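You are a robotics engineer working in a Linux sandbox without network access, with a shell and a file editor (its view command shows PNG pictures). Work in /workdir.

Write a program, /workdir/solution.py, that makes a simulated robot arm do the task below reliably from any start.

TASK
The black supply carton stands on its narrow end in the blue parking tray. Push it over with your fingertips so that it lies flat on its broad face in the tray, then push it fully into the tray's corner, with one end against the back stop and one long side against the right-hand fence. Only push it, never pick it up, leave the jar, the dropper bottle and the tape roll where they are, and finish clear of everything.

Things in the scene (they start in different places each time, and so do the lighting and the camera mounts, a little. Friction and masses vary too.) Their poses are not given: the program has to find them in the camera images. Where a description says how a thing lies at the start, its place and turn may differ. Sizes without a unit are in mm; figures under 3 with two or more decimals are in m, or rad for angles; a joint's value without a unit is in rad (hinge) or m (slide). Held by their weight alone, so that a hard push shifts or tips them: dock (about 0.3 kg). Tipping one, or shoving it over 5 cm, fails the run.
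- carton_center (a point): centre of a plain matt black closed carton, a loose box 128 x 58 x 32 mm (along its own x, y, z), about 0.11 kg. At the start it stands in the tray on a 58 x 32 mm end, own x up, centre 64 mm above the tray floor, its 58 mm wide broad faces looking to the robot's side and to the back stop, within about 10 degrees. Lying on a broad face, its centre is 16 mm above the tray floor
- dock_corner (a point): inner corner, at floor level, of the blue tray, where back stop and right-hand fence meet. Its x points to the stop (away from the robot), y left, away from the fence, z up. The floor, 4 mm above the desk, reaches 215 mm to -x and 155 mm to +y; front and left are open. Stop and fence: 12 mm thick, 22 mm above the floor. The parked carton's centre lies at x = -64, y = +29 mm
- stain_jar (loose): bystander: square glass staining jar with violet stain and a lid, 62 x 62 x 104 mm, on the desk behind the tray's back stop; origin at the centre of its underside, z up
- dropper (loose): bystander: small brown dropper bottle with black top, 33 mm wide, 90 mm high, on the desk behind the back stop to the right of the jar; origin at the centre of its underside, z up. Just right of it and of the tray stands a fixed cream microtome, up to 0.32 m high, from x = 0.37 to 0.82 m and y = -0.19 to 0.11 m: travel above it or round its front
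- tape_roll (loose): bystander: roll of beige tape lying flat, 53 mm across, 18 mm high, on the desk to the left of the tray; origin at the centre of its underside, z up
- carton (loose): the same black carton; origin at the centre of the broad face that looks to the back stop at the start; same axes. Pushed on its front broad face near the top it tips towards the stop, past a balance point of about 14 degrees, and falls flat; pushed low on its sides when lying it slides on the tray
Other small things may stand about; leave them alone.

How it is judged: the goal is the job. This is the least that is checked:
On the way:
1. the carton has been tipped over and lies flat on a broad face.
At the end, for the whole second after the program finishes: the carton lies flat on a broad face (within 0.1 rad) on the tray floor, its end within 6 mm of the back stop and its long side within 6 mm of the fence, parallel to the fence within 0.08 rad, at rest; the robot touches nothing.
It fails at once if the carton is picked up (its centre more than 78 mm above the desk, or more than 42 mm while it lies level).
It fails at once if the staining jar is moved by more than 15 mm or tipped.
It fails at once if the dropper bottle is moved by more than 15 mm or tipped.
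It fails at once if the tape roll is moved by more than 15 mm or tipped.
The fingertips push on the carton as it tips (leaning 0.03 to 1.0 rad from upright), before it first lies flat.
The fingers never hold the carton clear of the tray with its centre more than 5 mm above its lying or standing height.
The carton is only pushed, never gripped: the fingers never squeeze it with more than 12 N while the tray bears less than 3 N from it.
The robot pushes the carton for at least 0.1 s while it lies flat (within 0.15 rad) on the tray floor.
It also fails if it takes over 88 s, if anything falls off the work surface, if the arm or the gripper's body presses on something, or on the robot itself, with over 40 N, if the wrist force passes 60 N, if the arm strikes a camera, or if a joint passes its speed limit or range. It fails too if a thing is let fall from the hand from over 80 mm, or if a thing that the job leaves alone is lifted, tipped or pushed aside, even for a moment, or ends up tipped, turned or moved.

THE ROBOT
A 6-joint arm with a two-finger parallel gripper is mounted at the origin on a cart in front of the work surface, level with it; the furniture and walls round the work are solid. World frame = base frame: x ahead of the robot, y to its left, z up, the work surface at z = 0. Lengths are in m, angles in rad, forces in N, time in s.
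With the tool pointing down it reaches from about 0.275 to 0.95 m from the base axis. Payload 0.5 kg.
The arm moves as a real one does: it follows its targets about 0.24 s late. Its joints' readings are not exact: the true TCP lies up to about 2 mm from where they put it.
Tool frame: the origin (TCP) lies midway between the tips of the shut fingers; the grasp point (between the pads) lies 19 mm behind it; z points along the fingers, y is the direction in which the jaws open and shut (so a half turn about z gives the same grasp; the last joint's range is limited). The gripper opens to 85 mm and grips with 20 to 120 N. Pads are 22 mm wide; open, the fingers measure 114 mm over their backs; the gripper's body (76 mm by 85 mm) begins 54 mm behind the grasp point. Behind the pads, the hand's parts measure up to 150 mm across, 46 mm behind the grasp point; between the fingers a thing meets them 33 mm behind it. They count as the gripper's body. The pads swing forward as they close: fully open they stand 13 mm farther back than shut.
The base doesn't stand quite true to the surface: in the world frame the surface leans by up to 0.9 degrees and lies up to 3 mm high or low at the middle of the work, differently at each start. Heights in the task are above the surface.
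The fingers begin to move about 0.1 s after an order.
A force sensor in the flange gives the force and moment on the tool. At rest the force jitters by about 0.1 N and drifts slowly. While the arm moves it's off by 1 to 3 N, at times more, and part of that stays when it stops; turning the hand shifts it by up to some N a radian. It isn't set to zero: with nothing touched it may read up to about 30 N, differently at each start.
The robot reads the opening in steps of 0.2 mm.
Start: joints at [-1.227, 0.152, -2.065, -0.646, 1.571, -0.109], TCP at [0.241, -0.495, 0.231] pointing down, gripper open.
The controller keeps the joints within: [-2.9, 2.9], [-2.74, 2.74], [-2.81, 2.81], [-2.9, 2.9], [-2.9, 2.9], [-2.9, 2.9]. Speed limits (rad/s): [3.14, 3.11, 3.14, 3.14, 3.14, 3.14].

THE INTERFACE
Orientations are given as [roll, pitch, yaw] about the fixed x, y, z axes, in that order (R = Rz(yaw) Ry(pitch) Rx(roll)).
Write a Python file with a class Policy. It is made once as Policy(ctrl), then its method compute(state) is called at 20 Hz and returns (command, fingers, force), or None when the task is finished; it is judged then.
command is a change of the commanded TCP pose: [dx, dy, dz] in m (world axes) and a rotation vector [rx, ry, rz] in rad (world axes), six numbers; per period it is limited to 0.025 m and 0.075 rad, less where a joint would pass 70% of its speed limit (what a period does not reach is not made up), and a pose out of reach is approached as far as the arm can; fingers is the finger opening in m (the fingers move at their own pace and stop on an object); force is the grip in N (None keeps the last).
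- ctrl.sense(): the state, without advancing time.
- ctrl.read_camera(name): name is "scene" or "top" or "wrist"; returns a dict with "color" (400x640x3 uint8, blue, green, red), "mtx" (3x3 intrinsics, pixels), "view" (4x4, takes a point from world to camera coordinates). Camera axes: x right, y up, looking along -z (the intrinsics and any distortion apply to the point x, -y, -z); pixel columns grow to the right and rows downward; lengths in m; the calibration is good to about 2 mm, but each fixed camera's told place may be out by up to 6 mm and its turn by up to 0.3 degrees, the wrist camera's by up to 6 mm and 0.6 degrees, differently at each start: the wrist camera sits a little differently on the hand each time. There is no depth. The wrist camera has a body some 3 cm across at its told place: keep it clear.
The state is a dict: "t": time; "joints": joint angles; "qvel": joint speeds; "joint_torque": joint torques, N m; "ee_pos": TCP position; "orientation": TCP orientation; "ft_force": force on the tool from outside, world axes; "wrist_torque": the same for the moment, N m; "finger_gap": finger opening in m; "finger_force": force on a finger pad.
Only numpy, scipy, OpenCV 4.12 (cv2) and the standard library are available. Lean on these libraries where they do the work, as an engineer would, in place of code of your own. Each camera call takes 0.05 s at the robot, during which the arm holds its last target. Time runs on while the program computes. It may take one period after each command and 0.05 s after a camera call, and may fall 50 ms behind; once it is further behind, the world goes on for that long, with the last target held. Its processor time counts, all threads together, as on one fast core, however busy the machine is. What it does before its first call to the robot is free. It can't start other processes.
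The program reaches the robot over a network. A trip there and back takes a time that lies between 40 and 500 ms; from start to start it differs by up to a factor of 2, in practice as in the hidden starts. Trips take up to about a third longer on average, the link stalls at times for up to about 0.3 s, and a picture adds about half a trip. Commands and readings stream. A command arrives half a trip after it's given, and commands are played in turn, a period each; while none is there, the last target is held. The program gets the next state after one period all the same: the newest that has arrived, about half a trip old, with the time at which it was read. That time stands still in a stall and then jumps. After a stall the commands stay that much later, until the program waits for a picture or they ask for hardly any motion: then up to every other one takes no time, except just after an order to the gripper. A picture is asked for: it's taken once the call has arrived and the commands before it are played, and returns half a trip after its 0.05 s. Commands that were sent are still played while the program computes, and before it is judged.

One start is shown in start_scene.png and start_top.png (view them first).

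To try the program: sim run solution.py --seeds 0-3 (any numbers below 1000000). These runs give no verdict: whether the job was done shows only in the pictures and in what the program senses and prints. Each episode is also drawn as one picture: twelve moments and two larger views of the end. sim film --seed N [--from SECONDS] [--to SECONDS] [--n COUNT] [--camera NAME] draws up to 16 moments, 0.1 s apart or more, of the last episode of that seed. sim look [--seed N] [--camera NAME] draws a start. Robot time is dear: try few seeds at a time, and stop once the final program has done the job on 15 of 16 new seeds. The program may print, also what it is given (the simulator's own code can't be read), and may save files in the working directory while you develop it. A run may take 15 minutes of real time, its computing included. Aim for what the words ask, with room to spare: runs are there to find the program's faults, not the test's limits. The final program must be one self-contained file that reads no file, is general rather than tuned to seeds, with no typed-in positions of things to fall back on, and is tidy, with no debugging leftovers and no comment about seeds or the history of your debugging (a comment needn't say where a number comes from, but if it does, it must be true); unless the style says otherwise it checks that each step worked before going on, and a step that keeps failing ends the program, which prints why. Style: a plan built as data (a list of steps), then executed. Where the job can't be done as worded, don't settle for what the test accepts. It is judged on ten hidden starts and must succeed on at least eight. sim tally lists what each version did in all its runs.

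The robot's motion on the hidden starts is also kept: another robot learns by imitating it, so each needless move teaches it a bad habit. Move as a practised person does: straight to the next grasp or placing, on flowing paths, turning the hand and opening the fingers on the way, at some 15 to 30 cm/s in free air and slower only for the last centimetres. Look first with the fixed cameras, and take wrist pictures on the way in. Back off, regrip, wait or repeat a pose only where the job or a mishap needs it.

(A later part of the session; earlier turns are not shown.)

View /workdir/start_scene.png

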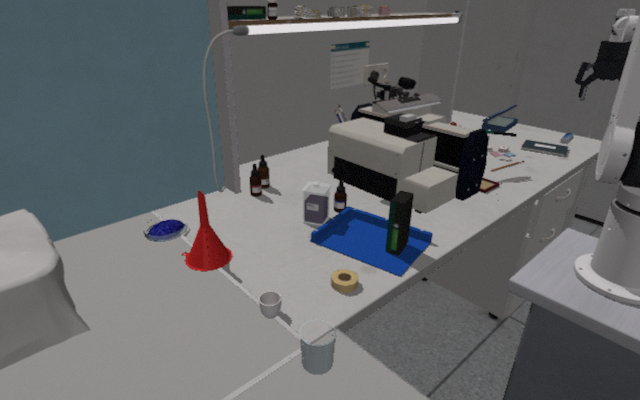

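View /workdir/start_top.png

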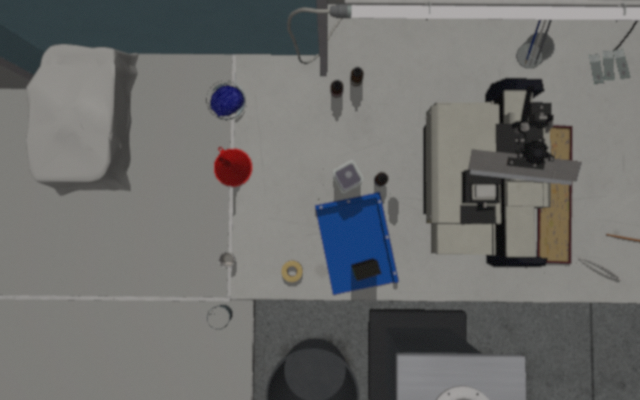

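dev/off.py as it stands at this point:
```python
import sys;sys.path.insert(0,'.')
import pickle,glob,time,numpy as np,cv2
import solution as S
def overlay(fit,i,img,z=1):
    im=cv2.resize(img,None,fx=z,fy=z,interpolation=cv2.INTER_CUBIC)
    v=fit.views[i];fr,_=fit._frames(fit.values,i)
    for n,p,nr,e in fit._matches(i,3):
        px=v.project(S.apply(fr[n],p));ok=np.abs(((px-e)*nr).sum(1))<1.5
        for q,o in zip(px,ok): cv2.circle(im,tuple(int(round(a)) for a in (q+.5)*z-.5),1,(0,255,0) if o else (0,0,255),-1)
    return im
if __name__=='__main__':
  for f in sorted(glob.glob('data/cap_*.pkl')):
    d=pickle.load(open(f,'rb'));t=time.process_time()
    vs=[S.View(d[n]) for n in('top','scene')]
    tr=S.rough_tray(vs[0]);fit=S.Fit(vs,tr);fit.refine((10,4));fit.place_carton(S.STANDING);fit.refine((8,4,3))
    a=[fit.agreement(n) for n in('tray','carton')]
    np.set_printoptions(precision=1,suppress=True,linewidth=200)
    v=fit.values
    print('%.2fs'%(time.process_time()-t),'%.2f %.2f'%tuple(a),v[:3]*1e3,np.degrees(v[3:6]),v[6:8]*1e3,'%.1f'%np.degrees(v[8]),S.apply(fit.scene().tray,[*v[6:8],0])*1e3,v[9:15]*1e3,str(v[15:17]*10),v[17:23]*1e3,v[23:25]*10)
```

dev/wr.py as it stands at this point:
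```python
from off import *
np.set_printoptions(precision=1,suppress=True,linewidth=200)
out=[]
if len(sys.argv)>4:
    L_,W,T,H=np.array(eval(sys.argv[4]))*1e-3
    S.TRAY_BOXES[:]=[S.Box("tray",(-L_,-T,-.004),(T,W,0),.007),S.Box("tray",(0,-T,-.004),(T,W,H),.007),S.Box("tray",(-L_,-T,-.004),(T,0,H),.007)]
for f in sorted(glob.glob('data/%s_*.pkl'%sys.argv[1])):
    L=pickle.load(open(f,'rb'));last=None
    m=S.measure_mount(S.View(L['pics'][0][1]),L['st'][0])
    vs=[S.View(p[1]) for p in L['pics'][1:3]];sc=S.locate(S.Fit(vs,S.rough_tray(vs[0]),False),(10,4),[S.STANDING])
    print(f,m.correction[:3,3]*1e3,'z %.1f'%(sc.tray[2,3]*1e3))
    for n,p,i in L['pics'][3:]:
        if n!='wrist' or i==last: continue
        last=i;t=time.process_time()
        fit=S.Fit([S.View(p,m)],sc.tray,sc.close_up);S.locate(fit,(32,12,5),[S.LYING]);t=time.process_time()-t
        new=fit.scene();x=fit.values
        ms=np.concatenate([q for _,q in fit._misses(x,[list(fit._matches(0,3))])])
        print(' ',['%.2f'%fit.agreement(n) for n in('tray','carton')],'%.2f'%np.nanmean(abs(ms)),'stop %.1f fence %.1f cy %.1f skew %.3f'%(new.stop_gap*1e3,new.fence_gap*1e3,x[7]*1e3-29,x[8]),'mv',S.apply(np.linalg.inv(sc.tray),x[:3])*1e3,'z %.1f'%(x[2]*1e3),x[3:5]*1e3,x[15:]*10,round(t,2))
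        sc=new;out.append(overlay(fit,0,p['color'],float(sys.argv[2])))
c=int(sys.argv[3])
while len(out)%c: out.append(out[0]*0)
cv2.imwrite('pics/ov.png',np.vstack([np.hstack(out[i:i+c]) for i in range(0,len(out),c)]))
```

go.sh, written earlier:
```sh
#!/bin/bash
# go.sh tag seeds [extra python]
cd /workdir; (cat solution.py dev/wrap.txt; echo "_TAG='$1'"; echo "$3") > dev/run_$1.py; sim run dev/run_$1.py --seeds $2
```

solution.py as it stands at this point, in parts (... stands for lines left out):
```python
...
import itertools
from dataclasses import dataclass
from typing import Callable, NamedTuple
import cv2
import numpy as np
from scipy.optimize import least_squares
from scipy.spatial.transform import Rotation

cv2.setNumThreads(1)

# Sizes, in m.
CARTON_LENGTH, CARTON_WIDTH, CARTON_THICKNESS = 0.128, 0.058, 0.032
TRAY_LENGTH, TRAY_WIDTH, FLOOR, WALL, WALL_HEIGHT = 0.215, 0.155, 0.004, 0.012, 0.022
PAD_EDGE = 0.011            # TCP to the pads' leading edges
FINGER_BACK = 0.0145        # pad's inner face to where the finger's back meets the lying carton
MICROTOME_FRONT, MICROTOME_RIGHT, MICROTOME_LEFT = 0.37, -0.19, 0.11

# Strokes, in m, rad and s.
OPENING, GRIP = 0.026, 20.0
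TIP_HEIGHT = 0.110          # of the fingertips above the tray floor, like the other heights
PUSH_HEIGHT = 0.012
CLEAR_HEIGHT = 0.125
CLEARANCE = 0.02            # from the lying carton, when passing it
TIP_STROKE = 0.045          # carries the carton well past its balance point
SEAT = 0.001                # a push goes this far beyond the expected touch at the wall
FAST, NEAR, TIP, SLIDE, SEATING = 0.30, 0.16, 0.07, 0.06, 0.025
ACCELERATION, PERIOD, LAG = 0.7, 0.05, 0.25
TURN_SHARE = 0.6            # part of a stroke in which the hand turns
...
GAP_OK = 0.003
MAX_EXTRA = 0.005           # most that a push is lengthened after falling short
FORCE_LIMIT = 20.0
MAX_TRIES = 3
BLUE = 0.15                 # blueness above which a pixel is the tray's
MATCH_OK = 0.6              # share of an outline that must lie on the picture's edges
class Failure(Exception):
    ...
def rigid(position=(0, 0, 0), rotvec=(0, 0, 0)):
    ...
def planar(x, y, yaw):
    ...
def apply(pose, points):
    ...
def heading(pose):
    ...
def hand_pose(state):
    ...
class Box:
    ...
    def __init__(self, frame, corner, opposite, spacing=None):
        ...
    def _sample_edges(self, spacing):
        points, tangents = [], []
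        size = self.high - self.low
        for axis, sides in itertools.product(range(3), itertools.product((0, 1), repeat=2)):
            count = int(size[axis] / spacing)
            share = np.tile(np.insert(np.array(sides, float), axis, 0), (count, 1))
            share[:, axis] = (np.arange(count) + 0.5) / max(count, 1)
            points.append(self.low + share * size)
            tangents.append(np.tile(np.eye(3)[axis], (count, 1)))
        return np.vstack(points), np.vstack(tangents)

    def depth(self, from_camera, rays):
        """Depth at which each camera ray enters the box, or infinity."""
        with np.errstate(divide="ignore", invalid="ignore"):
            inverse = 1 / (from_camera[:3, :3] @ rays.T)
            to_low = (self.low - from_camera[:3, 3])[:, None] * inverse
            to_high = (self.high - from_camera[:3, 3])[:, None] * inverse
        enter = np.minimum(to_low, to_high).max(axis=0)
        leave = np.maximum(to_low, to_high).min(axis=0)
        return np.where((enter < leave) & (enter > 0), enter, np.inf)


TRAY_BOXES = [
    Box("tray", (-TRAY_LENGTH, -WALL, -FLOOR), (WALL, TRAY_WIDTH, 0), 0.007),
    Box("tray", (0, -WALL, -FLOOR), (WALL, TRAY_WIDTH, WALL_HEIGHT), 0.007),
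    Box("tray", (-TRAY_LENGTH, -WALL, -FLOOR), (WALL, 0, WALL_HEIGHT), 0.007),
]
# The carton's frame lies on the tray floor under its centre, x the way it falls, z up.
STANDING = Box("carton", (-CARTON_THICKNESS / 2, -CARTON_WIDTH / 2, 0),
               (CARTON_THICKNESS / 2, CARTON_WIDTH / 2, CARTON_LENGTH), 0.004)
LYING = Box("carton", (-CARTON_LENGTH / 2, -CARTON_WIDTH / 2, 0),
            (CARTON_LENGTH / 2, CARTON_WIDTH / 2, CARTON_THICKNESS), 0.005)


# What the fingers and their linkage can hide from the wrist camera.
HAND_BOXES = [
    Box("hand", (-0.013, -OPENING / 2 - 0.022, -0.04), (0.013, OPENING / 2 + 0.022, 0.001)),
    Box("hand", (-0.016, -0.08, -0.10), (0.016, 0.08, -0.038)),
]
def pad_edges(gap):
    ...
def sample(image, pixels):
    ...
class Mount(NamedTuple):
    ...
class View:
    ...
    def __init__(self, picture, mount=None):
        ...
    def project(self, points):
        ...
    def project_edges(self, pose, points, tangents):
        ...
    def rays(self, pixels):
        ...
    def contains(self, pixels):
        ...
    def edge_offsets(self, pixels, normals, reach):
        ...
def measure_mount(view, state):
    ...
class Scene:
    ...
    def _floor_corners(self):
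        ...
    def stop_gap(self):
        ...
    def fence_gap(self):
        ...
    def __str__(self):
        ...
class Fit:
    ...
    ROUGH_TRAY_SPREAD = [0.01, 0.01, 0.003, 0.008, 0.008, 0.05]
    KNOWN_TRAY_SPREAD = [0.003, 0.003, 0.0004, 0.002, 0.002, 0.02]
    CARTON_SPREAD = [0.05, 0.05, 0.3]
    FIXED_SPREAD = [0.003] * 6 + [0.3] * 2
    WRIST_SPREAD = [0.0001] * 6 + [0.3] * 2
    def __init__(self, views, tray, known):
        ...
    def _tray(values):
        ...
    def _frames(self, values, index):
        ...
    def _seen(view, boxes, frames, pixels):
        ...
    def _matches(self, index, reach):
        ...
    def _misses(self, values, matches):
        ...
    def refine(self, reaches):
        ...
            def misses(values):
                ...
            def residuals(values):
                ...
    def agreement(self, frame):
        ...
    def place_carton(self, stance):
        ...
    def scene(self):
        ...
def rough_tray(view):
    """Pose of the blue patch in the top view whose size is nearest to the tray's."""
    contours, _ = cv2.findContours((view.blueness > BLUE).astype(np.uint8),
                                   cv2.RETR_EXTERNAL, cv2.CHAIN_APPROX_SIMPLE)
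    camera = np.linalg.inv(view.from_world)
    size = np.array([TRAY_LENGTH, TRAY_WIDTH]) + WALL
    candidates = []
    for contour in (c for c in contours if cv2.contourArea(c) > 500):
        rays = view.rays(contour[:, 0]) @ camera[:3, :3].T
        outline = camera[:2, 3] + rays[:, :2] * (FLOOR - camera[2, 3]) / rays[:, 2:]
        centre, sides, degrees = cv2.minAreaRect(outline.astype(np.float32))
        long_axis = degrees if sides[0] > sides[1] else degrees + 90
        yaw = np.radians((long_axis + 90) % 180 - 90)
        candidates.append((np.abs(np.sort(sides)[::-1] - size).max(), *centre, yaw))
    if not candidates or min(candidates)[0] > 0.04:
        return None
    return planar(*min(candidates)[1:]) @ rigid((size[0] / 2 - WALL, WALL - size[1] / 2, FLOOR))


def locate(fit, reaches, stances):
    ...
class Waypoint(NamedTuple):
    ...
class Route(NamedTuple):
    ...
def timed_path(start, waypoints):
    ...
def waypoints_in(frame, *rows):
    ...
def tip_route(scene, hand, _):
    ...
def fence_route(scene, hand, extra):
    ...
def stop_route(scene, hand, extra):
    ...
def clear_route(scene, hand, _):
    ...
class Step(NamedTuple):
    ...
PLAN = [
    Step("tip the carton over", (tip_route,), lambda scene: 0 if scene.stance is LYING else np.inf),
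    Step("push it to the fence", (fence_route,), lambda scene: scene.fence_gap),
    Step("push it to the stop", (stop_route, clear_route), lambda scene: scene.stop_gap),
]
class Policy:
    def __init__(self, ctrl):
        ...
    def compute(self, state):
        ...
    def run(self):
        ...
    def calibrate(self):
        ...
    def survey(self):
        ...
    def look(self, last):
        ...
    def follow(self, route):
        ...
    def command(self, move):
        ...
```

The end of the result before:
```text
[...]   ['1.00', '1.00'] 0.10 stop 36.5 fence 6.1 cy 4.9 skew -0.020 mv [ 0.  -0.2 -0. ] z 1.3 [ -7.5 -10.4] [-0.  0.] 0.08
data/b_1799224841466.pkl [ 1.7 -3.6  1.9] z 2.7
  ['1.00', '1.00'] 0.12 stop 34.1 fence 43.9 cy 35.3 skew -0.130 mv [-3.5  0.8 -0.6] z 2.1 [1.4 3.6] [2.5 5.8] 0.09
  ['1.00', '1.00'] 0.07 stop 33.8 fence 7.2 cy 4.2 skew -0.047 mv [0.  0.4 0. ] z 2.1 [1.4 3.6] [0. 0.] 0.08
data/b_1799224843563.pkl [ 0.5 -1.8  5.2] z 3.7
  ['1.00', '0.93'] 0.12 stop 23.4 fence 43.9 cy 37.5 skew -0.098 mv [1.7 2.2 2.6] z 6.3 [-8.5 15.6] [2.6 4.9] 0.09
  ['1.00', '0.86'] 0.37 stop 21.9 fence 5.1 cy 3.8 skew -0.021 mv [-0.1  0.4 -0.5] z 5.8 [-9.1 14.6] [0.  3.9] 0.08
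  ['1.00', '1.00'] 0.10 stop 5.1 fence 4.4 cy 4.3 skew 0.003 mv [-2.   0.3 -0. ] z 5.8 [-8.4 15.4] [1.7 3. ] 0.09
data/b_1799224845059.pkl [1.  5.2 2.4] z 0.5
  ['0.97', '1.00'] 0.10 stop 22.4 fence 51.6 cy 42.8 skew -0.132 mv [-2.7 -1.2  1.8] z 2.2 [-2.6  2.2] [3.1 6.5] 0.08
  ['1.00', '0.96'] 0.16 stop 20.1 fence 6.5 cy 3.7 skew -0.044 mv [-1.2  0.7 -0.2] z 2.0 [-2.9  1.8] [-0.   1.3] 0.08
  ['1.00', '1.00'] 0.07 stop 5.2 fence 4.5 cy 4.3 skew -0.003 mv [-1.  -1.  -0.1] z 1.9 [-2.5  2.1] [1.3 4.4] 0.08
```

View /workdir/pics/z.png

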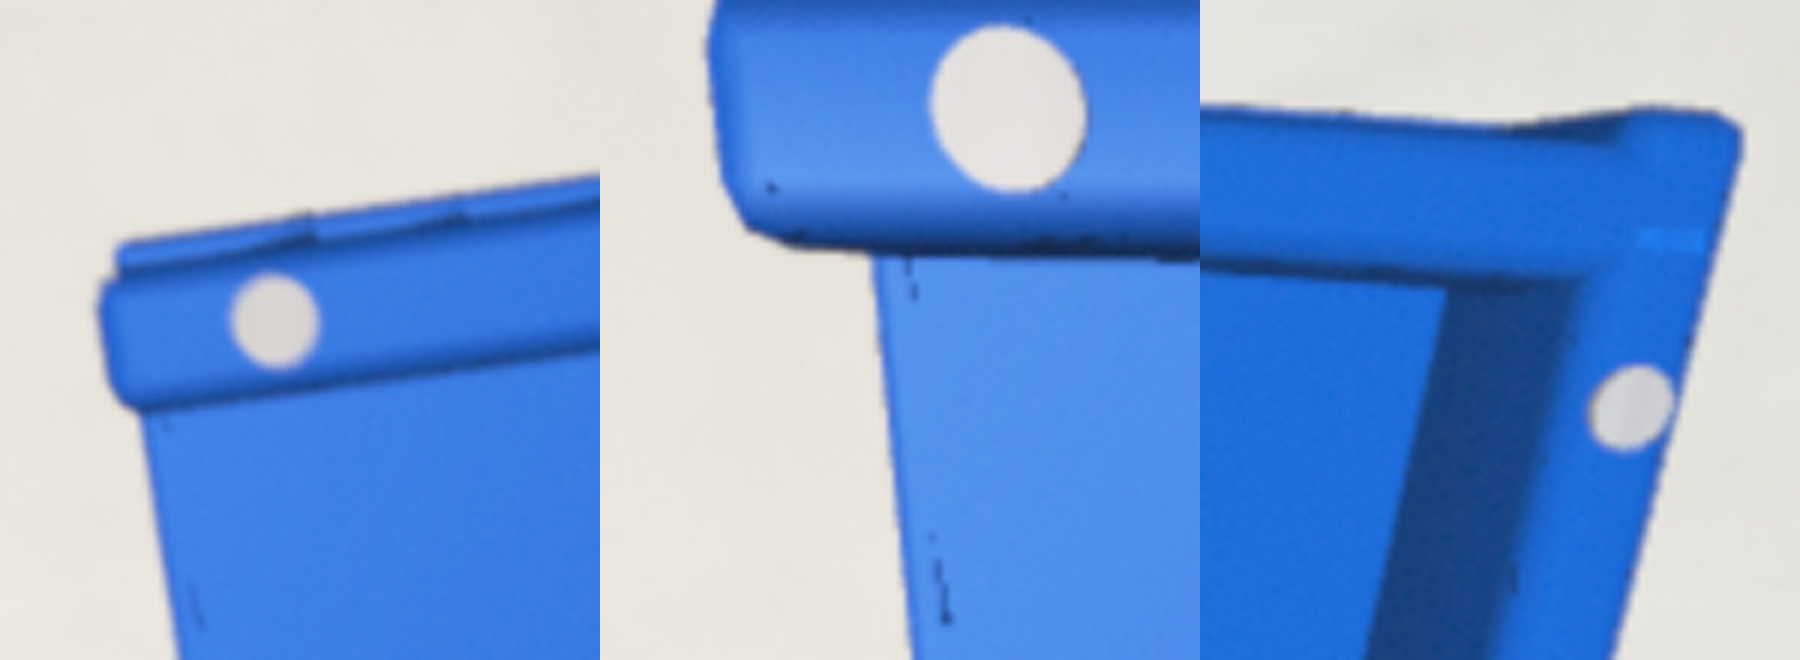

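```bash
cd /workdir; cat > dev/rect.py <<'E'
from off import *
out=[]
for f,k in (('data/b_1799224845059.pkl',0),('data/a_1799224507862.pkl',0),('data/b_1799224843563.pkl',0)):
    L=pickle.load(open(f,'rb'));m=S.measure_mount(S.View(L['pics'][0][1]),L['st'][0]);p=L['pics'][3][1]
    v=S.View(p,m);fit=S.Fit([v],L['sc'][0][0],False);S.locate(fit,(32,12,5),[S.LYING]);T=fit._frames(fit.values,0)[0]['tray']
    print(np.linalg.inv(T)[:3,3]*1e3)
    for z in(0,.021):
        ys,xs=np.meshgrid(np.arange(165,-25,-.1)*1e-3,np.arange(20,-8,-.1)*1e-3)
        im=cv2.remap(p['color'],np.float32(v.project(S.apply(T,np.stack([xs,ys,xs*0+z],-1)))),None,cv2.INTER_CUBIC)
        for x in(0,12): im[200-x*10,::4]=(0,0,255)
        for y in(0,-12,155): im[::4,1650-y*10]=(0,0,255)
        out.append(im)
cv2.imwrite('pics/z.png',np.vstack(out))
E
python3 dev/rect.py
```

View /workdir/pics/z.png

```text
[  2.393259   128.33268446 254.99626271]
[-14.17231884 149.96681527 267.59785857]
[ -7.23583844 122.10587228 259.91380986]
```

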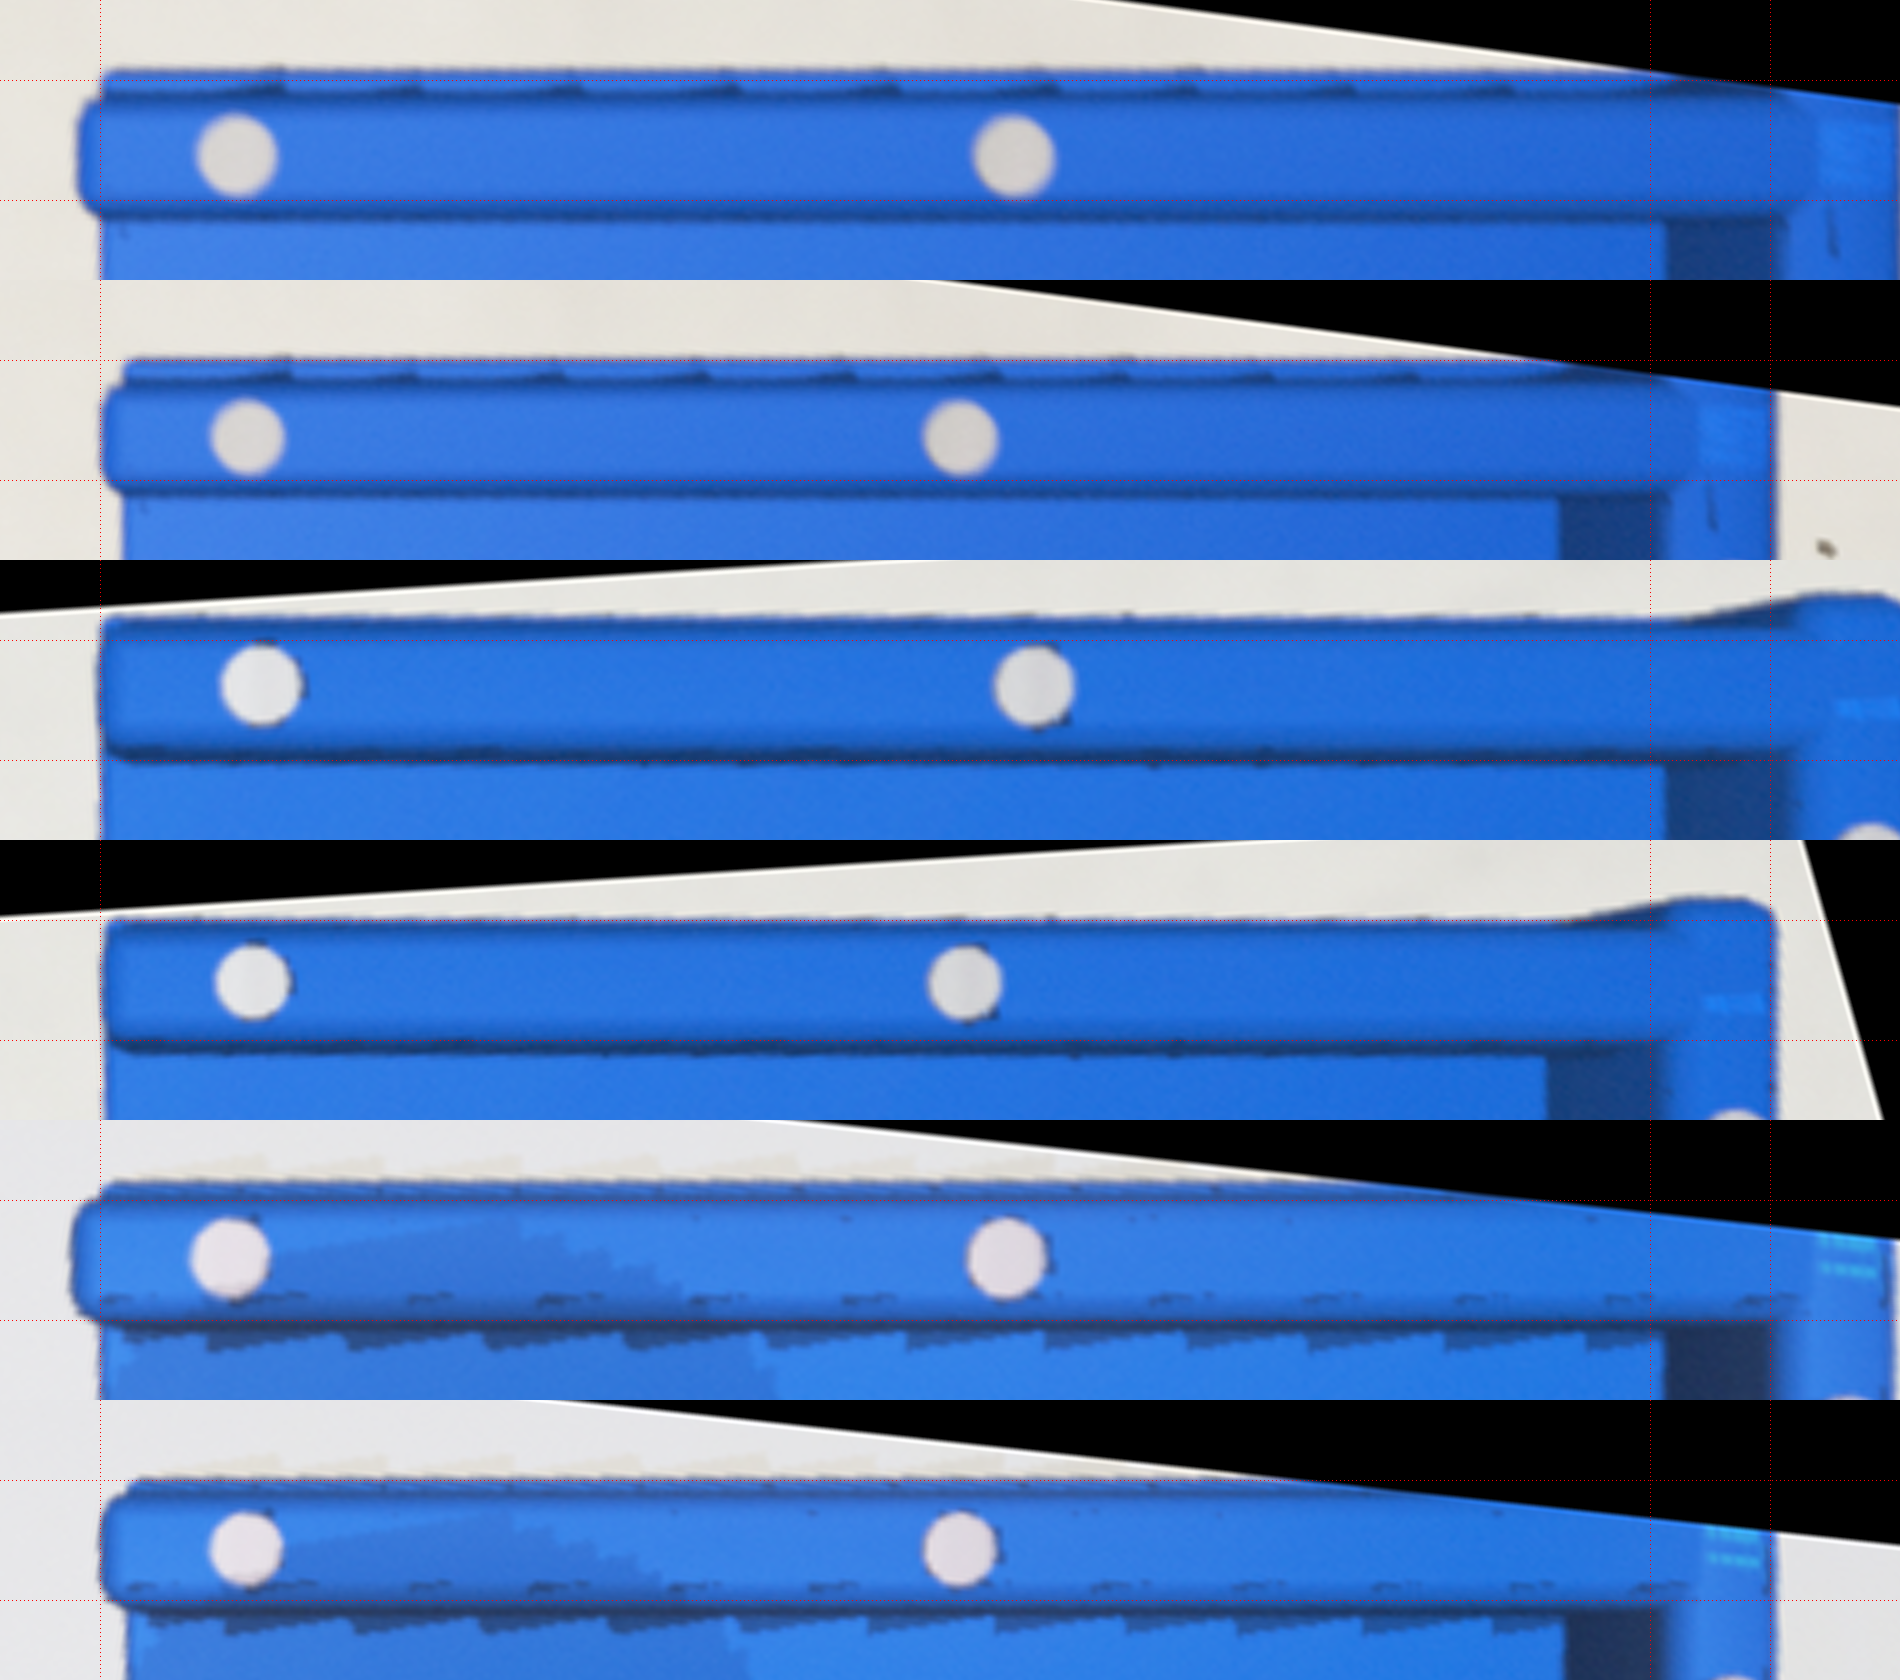

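```bash
cd /workdir; python3 - <<'E'
s=open('solution.py').read()
a=s.index('TRAY_BOXES = [');b=s.index("# The carton's frame")
s=s[:a]+'''TRAY_BOXES = [
    Box("tray", (-TRAY_LENGTH, -WALL, -FLOOR), (TRAY_BACK, TRAY_WIDTH, 0), 0.007),
    Box("tray", (0, -WALL, -FLOOR), (WALL, TRAY_WIDTH, WALL_HEIGHT), 0.007),
    Box("tray", (-TRAY_LENGTH, -WALL, -FLOOR), (TRAY_BACK, 0, WALL_HEIGHT), 0.007),
]
'''+s[b:]
s=s.replace('''TRAY_LENGTH, TRAY_WIDTH, FLOOR, WALL, WALL_HEIGHT = 0.215, 0.155, 0.004, 0.012, 0.022
''','''TRAY_LENGTH, TRAY_WIDTH, FLOOR = 0.215, 0.155, 0.004
TRAY_BACK = 0.0147          # floor and fence reach a little behind the stop
WALL, WALL_HEIGHT = 0.0115, 0.020   # of stop and fence as outlined: their top edges are rounded
''')
s=s.replace("size = np.array([TRAY_LENGTH, TRAY_WIDTH]) + WALL","size = np.array([TRAY_LENGTH + TRAY_BACK, TRAY_WIDTH + WALL])").replace("size[0] / 2 - WALL,","size[0] / 2 - TRAY_BACK,")
open('solution.py','w').write(s)
E
export OMP_NUM_THREADS=1; python3 dev/wr.py '[ab]' 1 3
```

```text
data/a_1799224507286.pkl [-3.7  3.4  0.6] z 2.2
  ['0.98', '0.83'] 0.11 stop 30.5 fence 44.6 cy 42.8 skew -0.027 mv [-0.2 -1.3 -0.4] z 1.9 [-8.9 16.6] [1.7 3.7] 0.09
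data/a_1799224507862.pkl [2.4 4.3 0.4] z 3.1
  ['0.97', '1.00'] 0.12 stop 14.9 fence 63.5 cy 59.4 skew 0.064 mv [-2.9  6.5  1.4] z 4.5 [4.  7.7] [1.5 2.8] 0.09
data/b_1799224840766.pkl [ 0.6  1.3 -1.8] z 1.9
  ['0.98', '1.00'] 0.12 stop 34.8 fence 44.8 cy 38.4 skew -0.098 mv [-2.5  4.9 -1.1] z 0.7 [-5.8 -9.7] [1.4 3. ] 0.09
  ['1.00', '1.00'] 0.10 stop 34.7 fence 5.9 cy 4.6 skew -0.020 mv [-0.  -0.1 -0. ] z 0.7 [-5.8 -9.7] [-0.  0.] 0.08
data/b_1799224841466.pkl [ 1.7 -3.6  1.9] z 1.4
  ['0.98', '1.00'] 0.11 stop 32.6 fence 43.7 cy 35.1 skew -0.131 mv [-4.7  1.1 -0.1] z 1.4 [2.8 4.5] [2.2 4.9] 0.08
  ['1.00', '1.00'] 0.09 stop 32.2 fence 7.0 cy 3.9 skew -0.048 mv [-0.   0.5 -0. ] z 1.4 [2.8 4.5] [0. 0.] 0.09
data/b_1799224843563.pkl [ 0.5 -1.8  5.2] z 3.4
  ['0.98', '0.93'] 0.09 stop 21.7 fence 43.8 cy 37.4 skew -0.099 mv [0.2 2.4 2.4] z 5.7 [-6.6 15.4] [2.3 4.2] 0.09
  ['1.00', '0.86'] 0.34 stop 21.9 fence 5.0 cy 3.6 skew -0.022 mv [ 1.6  0.4 -0.4] z 5.3 [-7.1 14.5] [-0.   3.5] 0.08
  ['1.00', '1.00'] 0.09 stop 5.0 fence 4.4 cy 4.2 skew 0.003 mv [-2.1  0.3 -0. ] z 5.3 [-6.6 15.2] [1.3 2.1] 0.09
data/b_1799224845059.pkl [1.  5.2 2.4] z 0.0
  ['0.97', '1.00'] 0.11 stop 20.1 fence 51.4 cy 42.7 skew -0.132 mv [-5.7 -0.5  1.7] z 1.6 [-1.  2.] [2.7 5.7] 0.09
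  ['1.00', '0.96'] 0.12 stop 20.0 fence 6.2 cy 3.4 skew -0.042 mv [ 1.2  0.7 -0.2] z 1.5 [-1.2  1.6] [-0.   1.3] 0.09
  ['1.00', '1.00'] 0.06 stop 5.1 fence 4.4 cy 4.2 skew -0.003 mv [-1.  -0.9 -0.1] z 1.4 [-0.8  2. ] [1.2 3.3] 0.09
```

```bash
cd /workdir; python3 - <<'E'
s=open('solution.py').read()
def rep(a,b):
    global s
    assert s.count(a)==1,(a,s.count(a)); s=s.replace(a,b)
rep('''        points, tangents = [], []
        size = self.high - self.low
        for axis, sides in itertools.product(range(3), itertools.product((0, 1), repeat=2)):
            count = int(size[axis] / spacing)
            share = np.tile(np.insert(np.array(sides, float), axis, 0), (count, 1))
            share[:, axis] = (np.arange(count) + 0.5) / max(count, 1)
            points.append(self.low + share * size)
            tangents.append(np.tile(np.eye(3)[axis], (count, 1)))
        return np.vstack(points), np.vstack(tangents)
''','''        """Points on the edges, away from the rounded corners, and the edges' directions."""
        points, tangents = [], []
        size = self.high - self.low
        for axis, sides in itertools.product(range(3), itertools.product((0, 1), repeat=2)):
            start, tangent = self.low + np.insert(sides, axis, 0) * size, np.eye(3)[axis]
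            for distance in np.arange(2 * spacing, size[axis] - 2 * spacing, spacing):
                points.append(start + distance * tangent)
                tangents.append(tangent)
        return np.array(points), np.array(tangents)
''')
rep("CARTON_LENGTH), 0.004)","CARTON_LENGTH), 0.003)")
rep("CARTON_THICKNESS), 0.005)","CARTON_THICKNESS), 0.004)")
rep("FINGER_BACK = 0.0145","FINGER_BACK = 0.0138")
rep("PAD_EDGE = 0.011 ","PAD_EDGE = 0.0105")
open('solution.py','w').write(s)
E
export OMP_NUM_THREADS=1; python3 dev/wr.py 'b' 1 3; dev/go.sh c 6-9
```

```text
data/b_1799224840766.pkl [ 0.6  1.3 -1.8] z 2.2
  ['1.00', '1.00'] 0.13 stop 34.7 fence 44.8 cy 38.3 skew -0.099 mv [-1.9  4.3 -1.2] z 0.9 [ -6.9 -11.1] [1.2 2.7] 0.09
  ['1.00', '1.00'] 0.06 stop 34.9 fence 5.8 cy 4.6 skew -0.019 mv [-0.  -0.2 -0. ] z 0.9 [ -6.9 -11.1] [-0.  0.] 0.09
data/b_1799224841466.pkl [ 1.7 -3.6  1.9] z 1.8
  ['1.00', '1.00'] 0.12 stop 32.6 fence 43.7 cy 35.1 skew -0.131 mv [-4.1  0.4 -0.3] z 1.5 [2.9 4.5] [2.1 5.1] 0.09
  ['1.00', '1.00'] 0.08 stop 32.2 fence 7.1 cy 4.0 skew -0.048 mv [-0.   0.4  0. ] z 1.5 [2.9 4.5] [0. 0.] 0.09
data/b_1799224843563.pkl [ 0.5 -1.8  5.2] z 3.4
  ['0.98', '0.97'] 0.10 stop 21.8 fence 43.7 cy 37.3 skew -0.097 mv [0.3 2.3 2.5] z 5.8 [-7.3 14.9] [2.2 4.1] 0.1
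  ['1.00', '0.86'] 0.31 stop 20.1 fence 5.1 cy 3.6 skew -0.023 mv [-0.3  0.4 -0.5] z 5.4 [-7.8 14.1] [0.  3.8] 0.09
  ['1.00', '1.00'] 0.09 stop 4.9 fence 4.4 cy 4.2 skew 0.003 mv [-0.2  0.3  0. ] z 5.4 [-7.2 14.8] [1.6 2.3] 0.09
data/b_1799224845059.pkl [1.  5.2 2.4] z 0.4
  ['0.97', '1.00'] 0.09 stop 20.1 fence 51.3 cy 42.6 skew -0.132 mv [-4.6 -1.1  1.6] z 1.9 [-3.5  0.9] [2.6 5.4] 0.09
  ['1.00', '0.96'] 0.12 stop 18.9 fence 6.1 cy 3.4 skew -0.042 mv [-0.   0.7 -0.2] z 1.7 [-3.7  0.6] [0.  1.3] 0.08
  ['1.00', '1.00'] 0.07 stop 5.0 fence 4.3 cy 4.1 skew -0.003 mv [ 0.1 -0.9 -0. ] z 1.7 [-3.1  1.3] [1.8 3.7] 0.09
seed 6: ran (13.01 s, 0.13 s of it while the program computed)
  peaks (forces smoothed over 0.04 s; joint_speed as a share of its limit): {'wrist_N': 1.87, 'joint_speed': 0.3}
  printed:
    survey carton standing, 141.9 mm from the stop, 51.2 mm from the fence, skew -0.041 rad [550.7 208.2   4.3] 0.046
      t 5.36 tray moved [-5.9  4.5  0.9] 0.002
    tip the carton over: carton lying, 11.1 mm from the stop, 49.3 mm from the fence, skew -0.044 rad
      t 7.98 tray moved [ 0.6 -0.5  0. ] -0.002
    push it to the fence: carton lying, 10.8 mm from the stop, -0.2 mm from the fence, skew 0.002 rad
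      t 11.38 tray moved [ 1.   0.  -0.2] 0.003
    push it to the stop: carton lying, -0.3 mm from the stop, 0.7 mm from the fence, skew 0.005 rad
    /workdir/data/c_1799225014699.pkl
seed 7: ran (13.86 s, 0.14 s of it while the program computed)
  peaks (forces smoothed over 0.04 s; joint_speed as a share of its limit): {'wrist_N': 1.64, 'joint_speed': 0.31}
  printed:
    survey carton standing, 156.1 mm from the stop, 55.0 mm from the fence, skew 0.112 rad [627.3 245.    1.4] -0.051
      t 5.68 tray moved [-2.4  2.5  2.5] 0.006
    tip the carton over: carton lying, 26.9 mm from the stop, 68.0 mm from the fence, skew 0.100 rad
      t 8.49 tray moved [-0.  -0.2 -0.2] -0.0
    push it to the fence: carton lying, 29.7 mm from the stop, 0.3 mm from the fence, skew -0.000 rad
      t 12.04 tray moved [ 0.6 -0.4 -0.5] 0.004
    push it to the stop: carton lying, -0.4 mm from the stop, 0.9 mm from the fence, skew 0.006 rad
    /workdir/data/c_1799225015470.pkl
seed 8: ran (12.62 s, 0.07 s of it while the program computed)
  peaks (forces smoothed over 0.04 s; joint_speed as a share of its limit): {'wrist_N': 1.95, 'joint_speed': 0.31}
  printed:
    survey carton standing, 144.4 mm from the stop, 44.3 mm from the fence, skew -0.020 rad [584.1 247.9   3.5] 0.311
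      t 5.17 tray moved [-2.8  3.1 -0.8] -0.0
    tip the carton over: carton lying, 14.5 mm from the stop, 44.1 mm from the fence, skew -0.035 rad
      t 7.67 tray moved [ 0.5 -1.1 -0. ] -0.001
    push it to the fence: carton lying, 15.2 mm from the stop, 0.4 mm from the fence, skew -0.001 rad
      t 10.93 tray moved [ 1.  -1.4 -0.2] 0.002
    push it to the stop: carton lying, 0.0 mm from the stop, 0.3 mm from the fence, skew -0.000 rad
    /workdir/data/c_1799225014348.pkl
seed 9: ran (13.18 s, 0.07 s of it while the program computed)
  peaks (forces smoothed over 0.04 s; joint_speed as a share of its limit): {'wrist_N': 2.21, 'joint_speed': 0.33}
  printed:
    survey carton standing, 144.9 mm from the stop, 57.0 mm from the fence, skew 0.143 rad [683.6 228.9   2.5] 0.305
      t 5.33 tray moved [-1.9  2.7  0.1] 0.003
    tip the carton over: carton lying, 19.7 mm from the stop, 72.1 mm from the fence, skew 0.130 rad
      t 8.10 tray moved [-0.  -0.8 -0. ] -0.002
    push it to the fence: carton lying, 25.9 mm from the stop, 0.0 mm from the fence, skew 0.004 rad
      t 11.57 tray moved [ 1.9 -0.3 -0. ] 0.006
    push it to the stop: carton lying, -0.1 mm from the stop, 0.3 mm from the fence, skew 0.002 rad
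    /workdir/data/c_1799225015310.pkl
seed 6 drawn, picture: /workdir/pics/film_22_6.png
seed 7 drawn, picture: /workdir/pics/film_22_7.png
seed 8 drawn, picture: /workdir/pics/film_22_8.png
seed 9 drawn, picture: /workdir/pics/film_22_9.png
4 run
```

View /workdir/pics/film_22_9.png

```bash
cd /workdir; sim film --seed 8 --from 4.2 --to 11.2 --n 16; export OMP_NUM_THREADS=1; python3 dev/wr.py c 1 3
```

View /workdir/pics/ov.png

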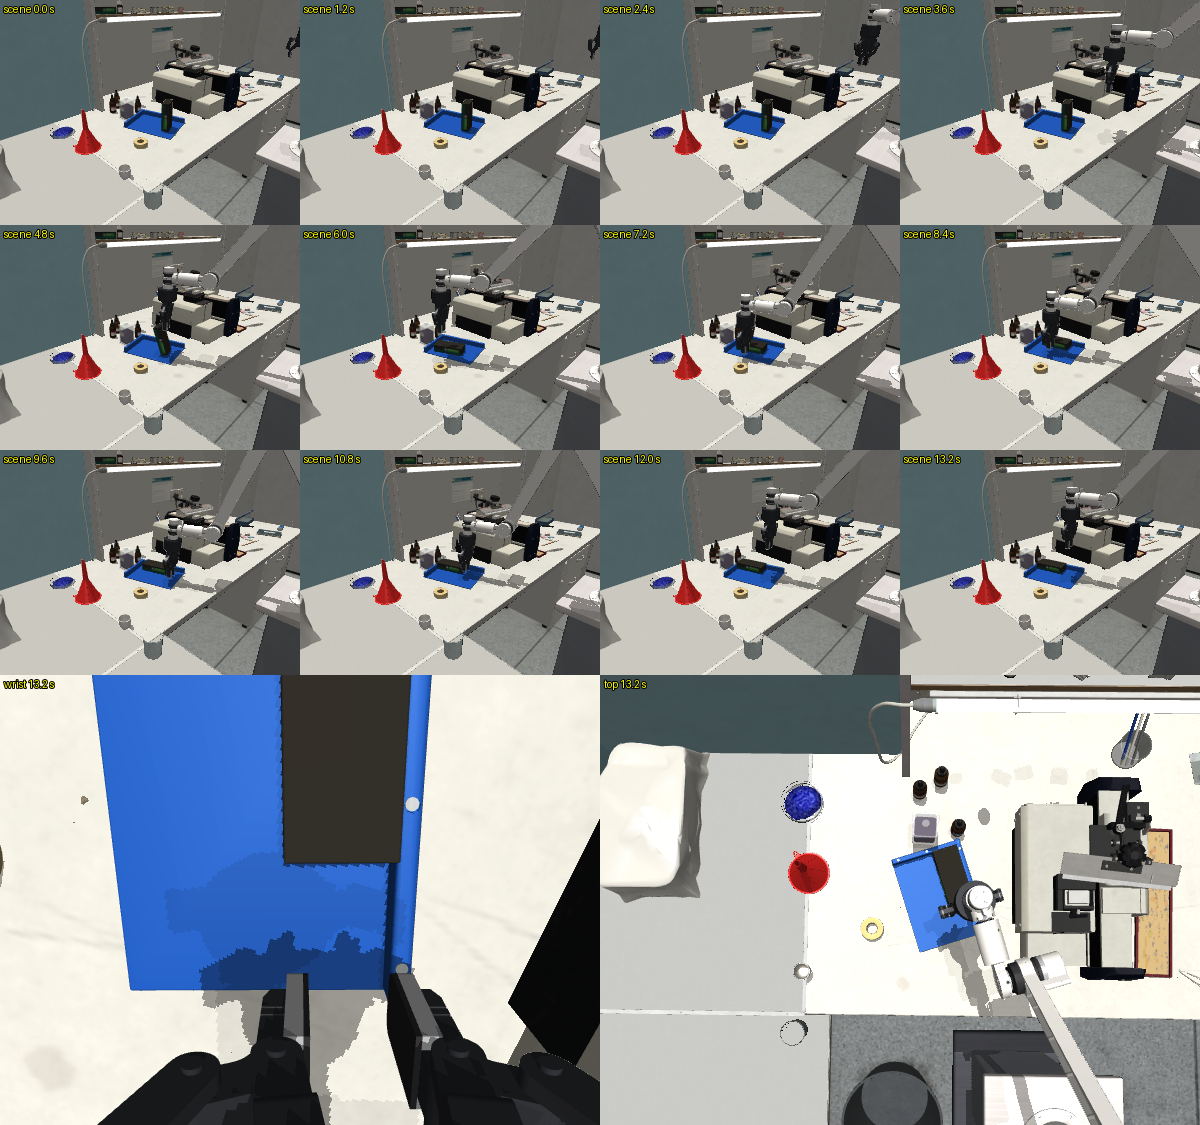

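```text
picture: /workdir/pics/part_0_8.png
data/c_1799225014348.pkl [-1.9  2.9 -0.4] z 3.5
  ['0.97', '1.00'] 0.09 stop 14.5 fence 44.1 cy 41.9 skew -0.035 mv [-2.8  3.2 -0.8] z 2.7 [-10.3   7.8] [2.  4.9] 0.09
  ['1.00', '1.00'] 0.18 stop 15.2 fence 0.4 cy 0.3 skew -0.001 mv [ 0.5 -1.1 -0. ] z 2.7 [-10.    8.3] [2.6 5.5] 0.09
  ['1.00', '1.00'] 0.11 stop 0.0 fence 0.3 cy 0.3 skew -0.000 mv [ 1.  -1.4 -0.2] z 2.5 [-10.4   8.7] [0.1 3.9] 0.09
data/c_1799225014699.pkl [ 2.2  2.3 -3.3] z 4.3
  ['0.98', '1.00'] 0.09 stop 11.1 fence 49.3 cy 46.5 skew -0.044 mv [-5.9  4.5  0.9] z 5.2 [-2.5 15.3] [1.8 3.8] 0.09
  ['1.00', '1.00'] 0.10 stop 10.8 fence -0.2 cy -0.3 skew 0.002 mv [ 0.6 -0.5  0. ] z 5.2 [-2.6 15.6] [0.1 0. ] 0.08
  ['1.00', '1.00'] 0.09 stop -0.3 fence 0.7 cy 0.4 skew 0.005 mv [ 1.   0.  -0.2] z 5.0 [-2.6 15.8] [0.3 4.6] 0.09
data/c_1799225015310.pkl [ 2.7  1.5 -0.7] z 2.5
  ['0.99', '0.94'] 0.18 stop 19.7 fence 72.1 cy 63.6 skew 0.130 mv [-1.9  2.7  0.1] z 2.6 [-9.5  5.7] [1.2 3.3] 0.08
  ['1.00', '0.61'] 0.13 stop 25.9 fence 0.0 cy -0.2 skew 0.004 mv [-0.  -0.8 -0. ] z 2.6 [-9.4  5.6] [-0. -0.] 0.08
  ['1.00', '0.98'] 0.08 stop -0.1 fence 0.3 cy 0.2 skew 0.002 mv [ 1.9 -0.3 -0. ] z 2.6 [-9.4  6.1] [1.  2.1] 0.09
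data/c_1799225015470.pkl [-1.3  1.5 -1.1] z 1.4
  ['0.98', '1.00'] 0.09 stop 26.9 fence 68.0 cy 61.5 skew 0.100 mv [-2.4  2.5  2.5] z 4.0 [2.1 1.3] [1.9 3.3] 0.09
  ['1.00', '1.00'] 0.25 stop 29.7 fence 0.3 cy 0.3 skew -0.000 mv [-0.  -0.2 -0.2] z 3.8 [2.3 1. ] [1.8 5.5] 0.09
  ['1.00', '1.00'] 0.12 stop -0.4 fence 0.9 cy 0.5 skew 0.006 mv [ 0.6 -0.4 -0.5] z 3.3 [1.6 0.8] [-1.3  5.1] 0.09
```

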